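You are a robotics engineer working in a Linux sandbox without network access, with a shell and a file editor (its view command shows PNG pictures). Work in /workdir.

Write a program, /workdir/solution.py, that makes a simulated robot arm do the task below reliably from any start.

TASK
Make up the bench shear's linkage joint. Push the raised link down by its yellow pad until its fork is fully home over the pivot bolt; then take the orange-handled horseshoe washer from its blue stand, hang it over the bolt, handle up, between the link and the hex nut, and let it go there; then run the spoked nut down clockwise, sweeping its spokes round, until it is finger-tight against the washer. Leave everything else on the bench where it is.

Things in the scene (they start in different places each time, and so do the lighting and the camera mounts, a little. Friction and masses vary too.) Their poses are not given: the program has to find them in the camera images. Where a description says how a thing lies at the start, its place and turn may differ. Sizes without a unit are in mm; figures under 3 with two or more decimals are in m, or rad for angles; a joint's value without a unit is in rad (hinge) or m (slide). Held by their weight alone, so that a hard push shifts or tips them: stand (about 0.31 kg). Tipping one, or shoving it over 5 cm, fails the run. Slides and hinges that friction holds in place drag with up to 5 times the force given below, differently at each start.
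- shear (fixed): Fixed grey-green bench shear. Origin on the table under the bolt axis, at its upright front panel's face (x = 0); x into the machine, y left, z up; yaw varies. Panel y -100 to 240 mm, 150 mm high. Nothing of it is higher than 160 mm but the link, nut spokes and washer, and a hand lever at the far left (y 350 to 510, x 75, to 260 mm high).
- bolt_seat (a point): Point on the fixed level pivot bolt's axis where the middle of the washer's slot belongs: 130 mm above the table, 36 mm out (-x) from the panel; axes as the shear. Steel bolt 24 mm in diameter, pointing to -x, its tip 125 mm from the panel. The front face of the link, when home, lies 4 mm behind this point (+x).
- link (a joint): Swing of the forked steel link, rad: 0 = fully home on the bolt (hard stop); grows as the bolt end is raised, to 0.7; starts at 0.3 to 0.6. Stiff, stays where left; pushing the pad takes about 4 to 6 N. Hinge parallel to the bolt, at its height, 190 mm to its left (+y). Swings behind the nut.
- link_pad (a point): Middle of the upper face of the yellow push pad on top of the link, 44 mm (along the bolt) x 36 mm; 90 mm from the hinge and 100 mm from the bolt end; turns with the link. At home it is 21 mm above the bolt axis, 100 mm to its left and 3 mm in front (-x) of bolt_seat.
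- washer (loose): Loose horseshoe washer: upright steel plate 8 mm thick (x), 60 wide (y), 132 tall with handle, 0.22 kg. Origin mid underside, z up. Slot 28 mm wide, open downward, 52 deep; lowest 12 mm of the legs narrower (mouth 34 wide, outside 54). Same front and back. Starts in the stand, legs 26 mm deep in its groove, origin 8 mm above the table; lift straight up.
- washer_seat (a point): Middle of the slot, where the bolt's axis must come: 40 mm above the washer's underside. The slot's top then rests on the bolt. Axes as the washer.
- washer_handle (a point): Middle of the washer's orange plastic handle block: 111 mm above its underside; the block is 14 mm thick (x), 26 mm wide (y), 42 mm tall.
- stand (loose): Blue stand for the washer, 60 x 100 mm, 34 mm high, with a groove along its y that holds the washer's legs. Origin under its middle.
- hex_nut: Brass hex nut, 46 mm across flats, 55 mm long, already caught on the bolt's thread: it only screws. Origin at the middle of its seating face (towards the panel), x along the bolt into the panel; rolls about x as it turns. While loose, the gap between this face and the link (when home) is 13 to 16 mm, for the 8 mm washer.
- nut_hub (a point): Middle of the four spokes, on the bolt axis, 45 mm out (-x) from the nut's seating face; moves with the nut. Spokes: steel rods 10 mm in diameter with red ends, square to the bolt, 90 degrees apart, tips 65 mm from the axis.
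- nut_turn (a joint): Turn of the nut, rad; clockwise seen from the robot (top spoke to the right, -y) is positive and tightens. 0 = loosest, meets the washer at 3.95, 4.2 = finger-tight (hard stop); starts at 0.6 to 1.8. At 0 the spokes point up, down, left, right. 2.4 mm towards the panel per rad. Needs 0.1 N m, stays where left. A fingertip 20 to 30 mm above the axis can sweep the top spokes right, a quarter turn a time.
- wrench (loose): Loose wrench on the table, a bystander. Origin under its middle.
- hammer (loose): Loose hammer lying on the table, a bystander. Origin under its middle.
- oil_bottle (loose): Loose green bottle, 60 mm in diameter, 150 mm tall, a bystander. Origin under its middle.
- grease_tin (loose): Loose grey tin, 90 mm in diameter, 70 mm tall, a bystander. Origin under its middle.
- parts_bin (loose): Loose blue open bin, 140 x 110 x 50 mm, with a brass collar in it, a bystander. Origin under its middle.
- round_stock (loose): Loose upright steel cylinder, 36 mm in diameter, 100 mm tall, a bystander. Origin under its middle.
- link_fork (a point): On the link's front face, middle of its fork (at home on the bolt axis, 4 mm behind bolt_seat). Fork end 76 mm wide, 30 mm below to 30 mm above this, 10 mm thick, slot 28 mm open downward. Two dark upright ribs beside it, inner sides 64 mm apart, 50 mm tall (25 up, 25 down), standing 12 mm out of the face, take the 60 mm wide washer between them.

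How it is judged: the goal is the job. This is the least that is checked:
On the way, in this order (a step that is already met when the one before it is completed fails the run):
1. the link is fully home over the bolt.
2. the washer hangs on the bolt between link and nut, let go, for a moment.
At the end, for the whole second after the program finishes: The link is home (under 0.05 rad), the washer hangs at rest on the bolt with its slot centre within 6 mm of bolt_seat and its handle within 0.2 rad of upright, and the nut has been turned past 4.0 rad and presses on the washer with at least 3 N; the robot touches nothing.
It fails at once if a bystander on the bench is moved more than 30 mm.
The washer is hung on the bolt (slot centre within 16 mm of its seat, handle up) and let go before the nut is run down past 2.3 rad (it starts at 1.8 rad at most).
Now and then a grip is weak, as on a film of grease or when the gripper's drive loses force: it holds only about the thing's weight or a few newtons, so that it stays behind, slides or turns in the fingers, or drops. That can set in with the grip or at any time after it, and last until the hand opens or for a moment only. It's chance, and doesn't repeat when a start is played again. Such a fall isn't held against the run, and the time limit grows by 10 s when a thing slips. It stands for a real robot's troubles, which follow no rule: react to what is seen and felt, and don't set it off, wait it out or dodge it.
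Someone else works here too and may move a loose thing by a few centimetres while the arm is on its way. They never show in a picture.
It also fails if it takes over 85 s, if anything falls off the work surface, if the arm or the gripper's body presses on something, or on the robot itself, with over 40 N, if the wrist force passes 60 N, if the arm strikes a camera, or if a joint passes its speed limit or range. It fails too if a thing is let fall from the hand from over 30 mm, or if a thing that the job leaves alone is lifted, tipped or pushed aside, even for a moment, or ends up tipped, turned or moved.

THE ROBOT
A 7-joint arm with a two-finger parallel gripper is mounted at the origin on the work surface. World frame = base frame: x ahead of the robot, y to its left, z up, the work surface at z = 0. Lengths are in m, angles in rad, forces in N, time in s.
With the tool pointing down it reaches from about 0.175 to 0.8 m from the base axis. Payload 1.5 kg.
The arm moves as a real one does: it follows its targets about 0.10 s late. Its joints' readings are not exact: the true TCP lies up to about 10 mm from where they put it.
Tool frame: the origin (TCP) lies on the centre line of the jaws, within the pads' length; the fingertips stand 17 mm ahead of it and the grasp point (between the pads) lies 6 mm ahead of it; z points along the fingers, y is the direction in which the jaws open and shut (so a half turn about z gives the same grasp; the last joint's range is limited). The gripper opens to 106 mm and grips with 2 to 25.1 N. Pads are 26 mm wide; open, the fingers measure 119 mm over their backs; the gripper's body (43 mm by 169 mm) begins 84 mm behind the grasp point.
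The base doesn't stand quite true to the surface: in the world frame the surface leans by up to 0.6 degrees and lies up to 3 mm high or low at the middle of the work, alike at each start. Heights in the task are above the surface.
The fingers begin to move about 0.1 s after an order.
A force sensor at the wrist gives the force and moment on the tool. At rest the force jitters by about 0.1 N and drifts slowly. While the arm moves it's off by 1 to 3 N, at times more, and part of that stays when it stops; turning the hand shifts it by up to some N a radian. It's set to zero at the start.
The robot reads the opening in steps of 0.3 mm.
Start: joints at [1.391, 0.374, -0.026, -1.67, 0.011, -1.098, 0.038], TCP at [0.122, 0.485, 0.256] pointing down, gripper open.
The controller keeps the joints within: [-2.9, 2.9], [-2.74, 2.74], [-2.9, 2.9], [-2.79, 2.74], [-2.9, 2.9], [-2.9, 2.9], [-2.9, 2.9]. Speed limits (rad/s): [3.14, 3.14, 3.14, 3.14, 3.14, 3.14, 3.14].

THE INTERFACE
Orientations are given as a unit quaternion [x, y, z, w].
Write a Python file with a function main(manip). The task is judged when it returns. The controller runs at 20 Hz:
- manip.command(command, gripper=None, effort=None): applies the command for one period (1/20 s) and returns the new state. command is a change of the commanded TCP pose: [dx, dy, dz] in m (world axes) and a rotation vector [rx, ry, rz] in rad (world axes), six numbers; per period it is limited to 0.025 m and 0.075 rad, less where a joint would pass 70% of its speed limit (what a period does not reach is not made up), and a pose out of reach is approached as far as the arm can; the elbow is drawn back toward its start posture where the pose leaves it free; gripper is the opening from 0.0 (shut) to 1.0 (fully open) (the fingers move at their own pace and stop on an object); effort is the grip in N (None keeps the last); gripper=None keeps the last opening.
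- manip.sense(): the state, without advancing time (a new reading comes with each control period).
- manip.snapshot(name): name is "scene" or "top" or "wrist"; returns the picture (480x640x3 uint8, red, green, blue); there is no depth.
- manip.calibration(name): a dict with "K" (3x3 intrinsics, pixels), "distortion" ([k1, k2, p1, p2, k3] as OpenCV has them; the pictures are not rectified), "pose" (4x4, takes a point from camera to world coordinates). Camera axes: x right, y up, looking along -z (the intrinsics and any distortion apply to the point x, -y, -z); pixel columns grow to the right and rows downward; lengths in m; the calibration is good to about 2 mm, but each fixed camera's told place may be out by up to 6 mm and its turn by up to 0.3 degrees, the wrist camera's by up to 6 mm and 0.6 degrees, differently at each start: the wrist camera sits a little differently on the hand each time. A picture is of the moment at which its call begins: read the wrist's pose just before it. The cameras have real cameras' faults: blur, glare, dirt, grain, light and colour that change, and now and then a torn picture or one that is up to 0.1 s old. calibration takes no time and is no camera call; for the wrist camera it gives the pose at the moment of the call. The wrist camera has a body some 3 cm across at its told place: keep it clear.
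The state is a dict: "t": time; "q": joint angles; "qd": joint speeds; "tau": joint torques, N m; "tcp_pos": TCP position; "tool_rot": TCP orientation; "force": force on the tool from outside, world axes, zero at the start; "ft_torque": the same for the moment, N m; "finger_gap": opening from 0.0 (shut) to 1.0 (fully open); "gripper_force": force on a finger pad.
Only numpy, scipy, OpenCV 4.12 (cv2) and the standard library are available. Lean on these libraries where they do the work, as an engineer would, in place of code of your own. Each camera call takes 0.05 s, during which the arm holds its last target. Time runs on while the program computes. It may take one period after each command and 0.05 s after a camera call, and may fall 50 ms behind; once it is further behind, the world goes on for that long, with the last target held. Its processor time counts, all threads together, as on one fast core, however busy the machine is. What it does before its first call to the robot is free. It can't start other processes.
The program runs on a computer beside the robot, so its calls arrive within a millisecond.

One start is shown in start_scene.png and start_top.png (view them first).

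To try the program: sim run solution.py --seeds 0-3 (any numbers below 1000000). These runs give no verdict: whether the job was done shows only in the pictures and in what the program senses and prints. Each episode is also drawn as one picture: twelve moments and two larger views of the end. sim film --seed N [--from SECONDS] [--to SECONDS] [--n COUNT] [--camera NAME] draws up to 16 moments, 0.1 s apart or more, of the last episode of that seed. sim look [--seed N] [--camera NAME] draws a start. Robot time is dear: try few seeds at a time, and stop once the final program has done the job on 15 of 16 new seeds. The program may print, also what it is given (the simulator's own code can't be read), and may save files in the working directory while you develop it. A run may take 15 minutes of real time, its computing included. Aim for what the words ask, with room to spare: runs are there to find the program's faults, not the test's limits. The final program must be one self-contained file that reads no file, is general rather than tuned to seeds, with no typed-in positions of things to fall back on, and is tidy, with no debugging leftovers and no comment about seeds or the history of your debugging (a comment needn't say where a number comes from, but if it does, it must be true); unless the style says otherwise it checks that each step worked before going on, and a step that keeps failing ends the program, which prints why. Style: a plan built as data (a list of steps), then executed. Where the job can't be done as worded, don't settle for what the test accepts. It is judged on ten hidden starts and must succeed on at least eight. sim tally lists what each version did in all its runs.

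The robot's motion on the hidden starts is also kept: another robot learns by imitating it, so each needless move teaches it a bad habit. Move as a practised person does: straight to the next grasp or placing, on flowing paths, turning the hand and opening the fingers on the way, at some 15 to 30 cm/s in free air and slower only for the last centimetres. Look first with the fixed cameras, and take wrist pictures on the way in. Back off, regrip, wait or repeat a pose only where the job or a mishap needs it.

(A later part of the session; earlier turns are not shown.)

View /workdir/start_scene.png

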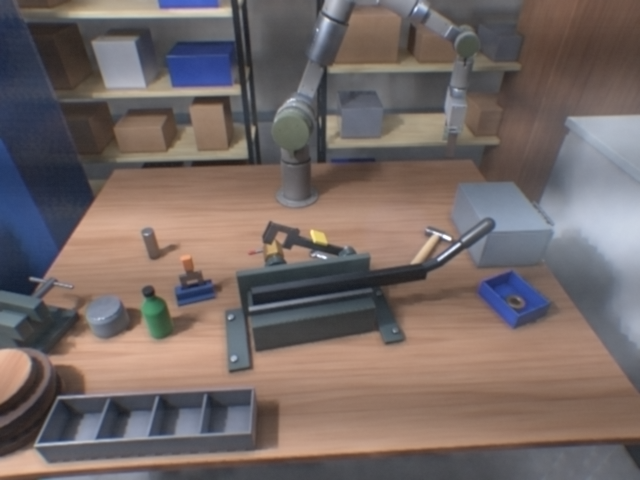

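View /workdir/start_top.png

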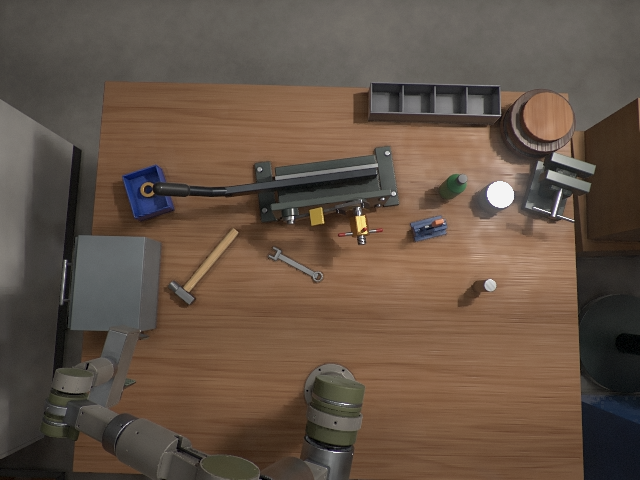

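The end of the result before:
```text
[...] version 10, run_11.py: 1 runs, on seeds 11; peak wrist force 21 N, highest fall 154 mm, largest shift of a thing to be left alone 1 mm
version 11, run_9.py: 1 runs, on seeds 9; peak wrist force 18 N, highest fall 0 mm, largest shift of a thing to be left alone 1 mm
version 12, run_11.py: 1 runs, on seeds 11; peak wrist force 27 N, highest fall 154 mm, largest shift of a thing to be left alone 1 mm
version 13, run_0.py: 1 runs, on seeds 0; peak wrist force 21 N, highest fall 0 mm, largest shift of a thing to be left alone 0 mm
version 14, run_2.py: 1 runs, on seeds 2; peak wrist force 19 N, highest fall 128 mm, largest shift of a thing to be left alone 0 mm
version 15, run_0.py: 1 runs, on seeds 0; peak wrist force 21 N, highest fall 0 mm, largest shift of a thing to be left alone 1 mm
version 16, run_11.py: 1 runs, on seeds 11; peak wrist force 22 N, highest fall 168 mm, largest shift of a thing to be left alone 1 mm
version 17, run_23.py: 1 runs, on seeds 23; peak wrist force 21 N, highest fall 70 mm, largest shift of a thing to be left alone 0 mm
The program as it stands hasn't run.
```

```bash
cd /workdir && sed -n 1,290p job.py; cat tail.py
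```

```text
from mot import *
#--
# ---------------------------------------------------------------- looking

def shows_handle(world, view, fit):
    return handle_shows(view, world.poses(view, fit.x)["washer"], fit.found["washer"])


class Eyes:
    """Keeps the world's estimate up to date from the pictures."""

    def __init__(self, arm):
        self.arm, self.world = arm, World()
        self.seen = dict.fromkeys(["machine", "stand", "washer"], -1.0)  # when the wrist camera last showed each
        self.misses = 0

    def fixed(self, name):
        self.arm.finish_chores()
        view = self.arm.picture(name)
        self.world.begin(view)
        return view

    def glance(self, *studies):
        """Takes a wrist picture; it is studied while the arm moves on."""
        view = self.arm.picture("wrist")
        self.world.begin(view)
        self.arm.chores.extend(partial(study, view) for study in studies)

    def at(self, *studies):
        return partial(self.glance, *studies)

    def confirm(self, name, since, *studies):
        """Whether the thing has been seen since that time, looking again if need be."""
        self.arm.finish_chores()
        for _ in range(3):
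            if self.seen[name] >= since:
                break
            self.arm.hold(0.1)
            self.glance(*studies)
            self.arm.finish_chores()
        return self.seen[name] >= since

    def fingers(self, view):
        self.world.accept(self.world.fit(view, FINGERS), 0.3, 0.45)

    def machine(self, view):
        if self.world.accept(self.world.fit(view, MACHINE), 0.22, 0.35):
            self.seen["machine"], self.misses = view.time, 0
        else:
            self.world.loosen(SHEAR, self.misses * np.array([1.5 * MM, 1.5 * MM, 1 * MM, 0.004]))
            self.misses = min(self.misses + 1, 3)

    def spokes(self, view):
        """Finds the nut's turn afresh if it is not about where it should have been pushed to."""
        world = self.world
        turn = guess_turn(view, world.poses(view)["shear"], world.x[NUT] - 1.2)
        other = copy.deepcopy(world)
        other.reset(NUT, turn, 0.06)
        if abs(turn - world.x[NUT]) > 0.15 and (
                other.fit(view, MACHINE).found["nut"] > world.fit(view, MACHINE).found["nut"] + 0.08):
            world.reset(NUT, turn, 0.06)
        self.machine(view)

    def stand(self, view):
        """Follows the stand with the washer in it, or finds it anew if it has been moved."""
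        world, trials = self.world, [self.world]
        place = world.x[STAND]
        for x, y, yaw in stand_candidates(view, world.eye(view), place[3])[:1]:
            if 7 * MM < np.hypot(x - place[0], y - place[1]) + 0.05 * abs(yaw - place[3]) < 0.15:
                trials.append(copy.deepcopy(world))
                trials[1].reset(STAND, (x, y, place[2], yaw), (8 * MM, 8 * MM, 2 * MM, 0.08))
                trials[1].washer_in_stand()
        fits = [trial.fit(view, ["stand", "washer"]) for trial in trials]
        has_moved = fits[-1].found["stand"] > fits[0].found["stand"] + 0.08
        if world.accept(fits[-1] if has_moved else fits[0], 0.2, 0.38):
            self.seen["stand"] = view.time

    def washer(self, view, least=0.22):
        fit = self.world.fit(view, ["washer"])
        present = self.world.holder == "tool" or shows_handle(self.world, view, fit)
        if present and self.world.accept(fit, least):
            self.seen["washer"] = view.time

    def held_washer(self, view):
        """Follows the washer in the jaws, where it may slide along the fingers or, held by its sides, swing."""
        world = self.world
        if view.gap > 20 * MM:
            world.loosen(WASHER, self.play(0.3))
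            self.washer(view, 0.42)
            if self.seen["washer"] < view.time:
                self.find_swung(view, world.washer(), (-0.12, -0.06, 0, 0.06, 0.12))
            return
        held, slides = world.washer(), np.arange(-30, 39) * MM
        hand = world.poses(view)["washer"] @ np.linalg.inv(held)
        ends = handle_ends(view, [hand @ frame(slide * UP) @ held for slide in slides])
        if ends.max() > 1.35 * ends[np.abs(slides) < 2.5 * MM].max():
            print(f"the washer has slid {slides[ends.argmax()] / MM:.0f} mm in the jaws")
            world.give_washer("tool", frame(slides[ends.argmax()] * UP) @ held, self.play(0.5))
        world.loosen(WASHER, self.play(0.1))
        self.washer(view)

    def play(self, scale):
        """How the held washer can shift, along and about its own axes: only in the plane of the pads."""
        grip = np.abs(self.world.washer()[1, :3])
        return scale * np.r_[2 * MM * (1 - grip), 0.025 * grip] + np.r_[[0.1 * MM] * 3, [0.001] * 3]

    def best_washer(self, view, holder, poses, sigma, least):
        trial, found = copy.deepcopy(self.world), []
        for pose in poses:
            trial.give_washer(holder, pose, sigma)
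            fit = trial.fit(view, ["washer"])
            if fit.found["washer"] >= least and shows_handle(trial, view, fit):
                found.append((fit, pose))
        if found:
            fit, pose = max(found, key=lambda f: f[0].found["washer"])
            self.world.give_washer(holder, pose, sigma)
            self.world.accept(fit, least)
            self.seen["washer"] = view.time
        return bool(found)

    def find_shear(self, view):
        world, fits = self.world, []
        world.reset(LINK, 0.45, 0.1)
        world.reset(NUT, 1.2, 0.1)
        for x, y, yaw in shear_candidates(view):
            world.reset(SHEAR, (x, y, 0, yaw), (0.012, 0.012, 0.004, 0.05))
            fits.append(world.fit(view, ["shear"]))
        world.x = max(fits, key=lambda fit: fit.found["shear"]).x
        shear = world.poses(view)["shear"]
        world.reset(LINK, guess_swing(view, shear), 0.05)
        world.reset(NUT, guess_turn(view, shear, 0.42), 0.1)
        found = world.accept(world.fit(view, MACHINE), 0.25, 0.42)
        world.loosen(SHEAR, (4 * MM, 4 * MM, 2 * MM, 0.012))
        return found

    def find_stand(self, view):
        """Looks all over a picture for the stand with the washer in it."""
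        trial = copy.deepcopy(self.world)
        trial.washer_in_stand()
        for x, y, yaw in stand_candidates(view, trial.eye(view), trial.x[SHEAR][3])[:8]:
            if yaw < np.arctan2(y, x) - 1.05:  # beyond the last joint's range: take it from its other face
                yaw += np.pi
            trial.reset(STAND, (x, y, trial.x[SHEAR][2], yaw), (8 * MM, 8 * MM, 3 * MM, 0.1))
            fit = trial.fit(view, ["stand", "washer"], search=view.name == "wrist")
            if shows_handle(trial, view, fit) and trial.accept(fit, 0.25, 0.42):
                self.world.washer_in_stand()
                self.world.accept(fit, 0)
                self.world.loosen(STAND, (4 * MM, 4 * MM, 2 * MM, 0.03))
                return True
        return False

    def find_hung(self, view):
        pose = frame((gap_middle(self.world.x[NUT]), 0, SEATED))
        return self.best_washer(view, "shear", [pose], (2 * MM, 3 * MM, 1 * MM, 0.04, 0.02, 0.02), 0.3)

    def find_swung(self, view, pose, swings):
        """Finds the washer, held by its handle's sides, about this pose in the tool's frame."""
        pivot = carry(pose, HANDLE)
        poses = [frame(pivot + np.array([across, 0, along]) * MM, (0, swing, 0)) @ frame(-pivot) @ pose
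                 for swing in swings for across in (-6, 0, 6) for along in (0, 8)]
        return self.best_washer(view, "tool", poses, (3 * MM, 0.5 * MM, 4 * MM, 0.02, 0.04, 0.01), 0.38)

    def find_fallen(self, view, near):
        poses = fallen_candidates(view, self.world.eye(view), self.world.x[STAND][2], near)
        return self.best_washer(view, "table", poses, (3 * MM, 5 * MM, 5 * MM, 0.12, 0.05, 0.05), 0.48)


# ---------------------------------------------------------------- the job

class Setback(Exception):
    """A step did not work; 'resume' names the step to go on with (None: the same one again)."""

    def __init__(self, reason, resume=None):
        super().__init__(reason)
        self.resume = resume


LAST_LEAN = NUT_TIGHT - np.pi  # lean of the pushed spoke when the nut is tight
HAND = np.vstack([box((-13, 13), (-32, 32), range(-70, 0, 10)),
                  box((-22, 22), range(-85, 86, 17), (-72, -110, -150)),
                  box((48, 88), (-25, 15), (-117, -157))]) * MM  # fingers, body and camera


def pad_touch(swing):
    """TCP in the shear's frame when the shut fingers' leading corner is on the link's pad."""
    return carry(link_frame(swing), np.array([-39, -100, 21]) * MM) + (0, HALF_FINGER, TIP)


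def spoke_touch(turn, quarters):
    """TCP in the shear's frame when the shut fingers touch the spoke that is upright at this many quarter turns.

    Their side meets its end while it leans left, their corner its flank once it leans right.
    """
    lean = turn - quarters * np.pi / 2
    if lean < 0:
        right, up = 60 * np.sin(lean) - 5, 60 * np.cos(lean) - 12
    else:
        right, up = 48 * np.sin(lean) - 5 * np.cos(lean), 48 * np.cos(lean) + 5 * np.sin(lean)
    return np.array([nut_face(turn) - 45 * MM, HALF_FINGER - right * MM, AXIS + up * MM + TIP])


class Job:
    """The steps; each checks its own result and raises Setback if it is not there."""

    def __init__(self, manip):
        self.arm = Arm(manip)
        self.eyes = Eyes(self.arm)
        self.world = self.eyes.world
        self.released = 0.0
        self.aim_at_middle()

    def aim_at_middle(self):
        """'nudge' is where in the gap the washer is to go; 'spots' are the places to try if it catches."""
        self.nudge, self.caught = np.zeros(2), False
        self.spots = itertools.cycle(np.array([(-3, 0), (3, 0), (-6, 0), (6, 0), (0, 6), (0, -6), (0, 0)]) * MM)

    def at_shear(self, points):
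        return carry(self.world.shear(), points)

    def square(self):
        return self.world.shear()[:3, :3] @ POINT_DOWN

    def bumped(self):
        return np.linalg.norm(self.arm.force) > 10

    def emptied(self):
        return self.arm.gap < 7 * MM

    def check_held(self):
        if self.emptied():
            raise Setback("the washer has slipped out of the jaws", "find washer")

    def survey(self):
        eyes = self.eyes
        view = eyes.fixed("top")
        if not eyes.find_shear(view):
            raise Setback("the shear is not to be seen")
        if not (eyes.find_stand(view) or eyes.find_stand(eyes.fixed("scene"))):
            raise Setback("the washer's stand is not to be seen")
        eyes.glance(eyes.fingers)

    def push_link(self):
        arm, eyes, world = self.arm, self.eyes, self.world
        began, here, look = arm.time, arm.position, eyes.at(eyes.machine)

        def route():
            near = pad_touch(world.x[LINK] + 0.1)
            above = self.at_shear(near + (0, 20 * MM, 85 * MM))
            crest = np.r_[(here[:2] + above[:2]) / 2, above[2] + 10 * MM]
            far = np.linalg.norm(above[:2] - here[:2]) > 0.1
            return [Via(crest, blend=0.15, jaws=0)] * int(far) + [
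                Via(above, blend=0.06, look=look), Via(self.at_shear(near), 0.11, turn=False, look=look)], self.square()

        arm.travel(route, end_speed=0.04)
        if eyes.seen["machine"] < began and not eyes.confirm("machine", began, eyes.machine):
            raise Setback("the wrist camera does not show the link")
        arm.zero_force()
        swing, stopped = arm.push_along(lambda a: self.at_shear(pad_touch(a)), world.x[LINK] + 0.2, -0.1, 0.07, 0.0)
        print(f"link pushed to {swing:.3f} rad, pressing with {np.linalg.norm(arm.force):.0f} N")
        if not stopped or swing > 0.045:
            world.reset(LINK, max(swing, 0), 0.08)
            raise Setback(f"the link has not been felt at its stop (swing {swing:.2f})")
        world.reset(LINK, 0, 0.02)

    def grasp_washer(self):
        arm, eyes, world = self.arm, self.eyes, self.world
        began, here, look = arm.time, arm.position, eyes.at(eyes.stand)
        far = np.linalg.norm(here[:2] - world.x[STAND][:2]) > 0.06

        def grasp():
            return carry(world.stand() @ world.washer(), HANDLE - 2 * MM * UP)

        def route():
            handle = grasp()
            lifted, over = (np.r_[p[:2], world.x[SHEAR][2] + 0.255] for p in (here, handle))
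            sighted = over + (lifted - over) * min(0.13 / (np.linalg.norm(lifted - over) + MM), 0.6)
            way = [Via(lifted, 0.2, 0.05, turn=False, look=eyes.at(eyes.machine)), Via(sighted, jaws=55 * MM),
                   Via(over, blend=0.075, look=look)]
            return way * int(far) + [Via(handle + 50 * MM * UP, 0.16, 0.01, not far, look, 55 * MM),
                                Via(handle, 0.09, turn=False, look=look)], world.stand()[:3, :3] @ POINT_DOWN

        def unsafe():
            if arm.position[2] > grasp()[2] + 62 * MM or arm.time < began + 0.4:
                arm.zero_force()
            low = np.linalg.norm(arm.position - grasp()) < 62 * MM
            return low and (eyes.seen["stand"] < arm.time - 1.2 or arm.force[2] > 7)

        if not arm.travel(route, lambda: unsafe() or world.x[LINK] > 0.04):
            if world.x[LINK] > 0.04:
                raise Setback("the link does not look home", "push link")


# ---- dev logging
import pickle, time as _time, os as _os
_main = main
LOG = {'s': [], 'v': [], 'f': [], 'c': []}
_fit = World.fit
def _lfit(self, view, bodies, *a, **k):
    t = _time.process_time()
    f = _fit(self, view, bodies, *a, **k)
    LOG['f'].append(dict(k=len(LOG['v']) - 1, bodies=bodies, x0=self.x.copy(), P0=self.P.copy(), x=f.x.copy(), found=f.found, holder=self.holder, base=self.washer_base.copy(), twist=view.twist, cpu=_time.process_time() - t))
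    return f
World.fit = _lfit
class _M:
    def __init__(self, m): self.m = m
    def sense(self): return self.m.sense()
    def calibration(self, n): return self.m.calibration(n)
    def snapshot(self, n):
        s, c = self.m.sense(), self.m.calibration(n); im = self.m.snapshot(n); LOG['v'].append((n, s, c, im)); return im
    def command(self, c, g=None, e=None):
        g, e = _tamper(self.m.sense(), g, e)
        s = self.m.command(c, g, e); LOG['s'].append(s); LOG['c'].append((c, g)); return s
def main(manip):
    np.set_printoptions(precision=4, suppress=True, linewidth=160)
    name = 'r%d' % (int(_time.time() * 1000) % 10**7)
    print('LOG', name)
    try: _main(_M(manip))
    finally:
        LOG['v'] = [(n, s, c, cv2.imencode('.jpg', im, [1, 98, cv2.IMWRITE_JPEG_SAMPLING_FACTOR, cv2.IMWRITE_JPEG_SAMPLING_FACTOR_444])[1]) for n, s, c, im in LOG['v']]
        pickle.dump(LOG, open('/workdir/d/%s.pkl' % name, 'wb'))

_S = {}
def _tamper(s, g, e):
    z = s['tcp_pos'][2]; held = s['gripper_force'] > 20 and s['finger_gap'] > .1
    if held: _S.setdefault('z0', z); _S.setdefault('p0', np.array(s['tcp_pos']))
    if 'stay' in FAULT and 'z0' in _S and 'done' not in _S and z > _S['z0'] + .001:
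        if z < _S['z0'] + .042: return .17, e
        _S['done'] = 1; return 0, e
    if 'drop' in FAULT and 'z0' in _S and 'done' not in _S and np.linalg.norm(s['tcp_pos'] - _S['p0']) > FAULT['drop']:
        _S['n'] = _S.get('n', 0) + 1
        if _S['n'] <= FAULT.get('ticks', 4): return FAULT.get('g', .17), FAULT.get('e', e)
        _S['done'] = 1; return 0, e
    return g, e
if 'moved' in FAULT:
    _fs = Eyes.find_stand
    def _f2(self, view):
        r = _fs(self, view)
        if 'mv' not in _S: _S['mv'] = 1; self.world.x[STAND] += FAULT['moved']
        return r
    Eyes.find_stand = _f2
if 'aim' in FAULT:
    _hf = Job.hand_for
    def _h2(self, z):
        T = _hf(self, z); T[:3, 3] += self.world.shear()[:3, :3] @ FAULT['aim']; return T
    Job.hand_for = _h2
```

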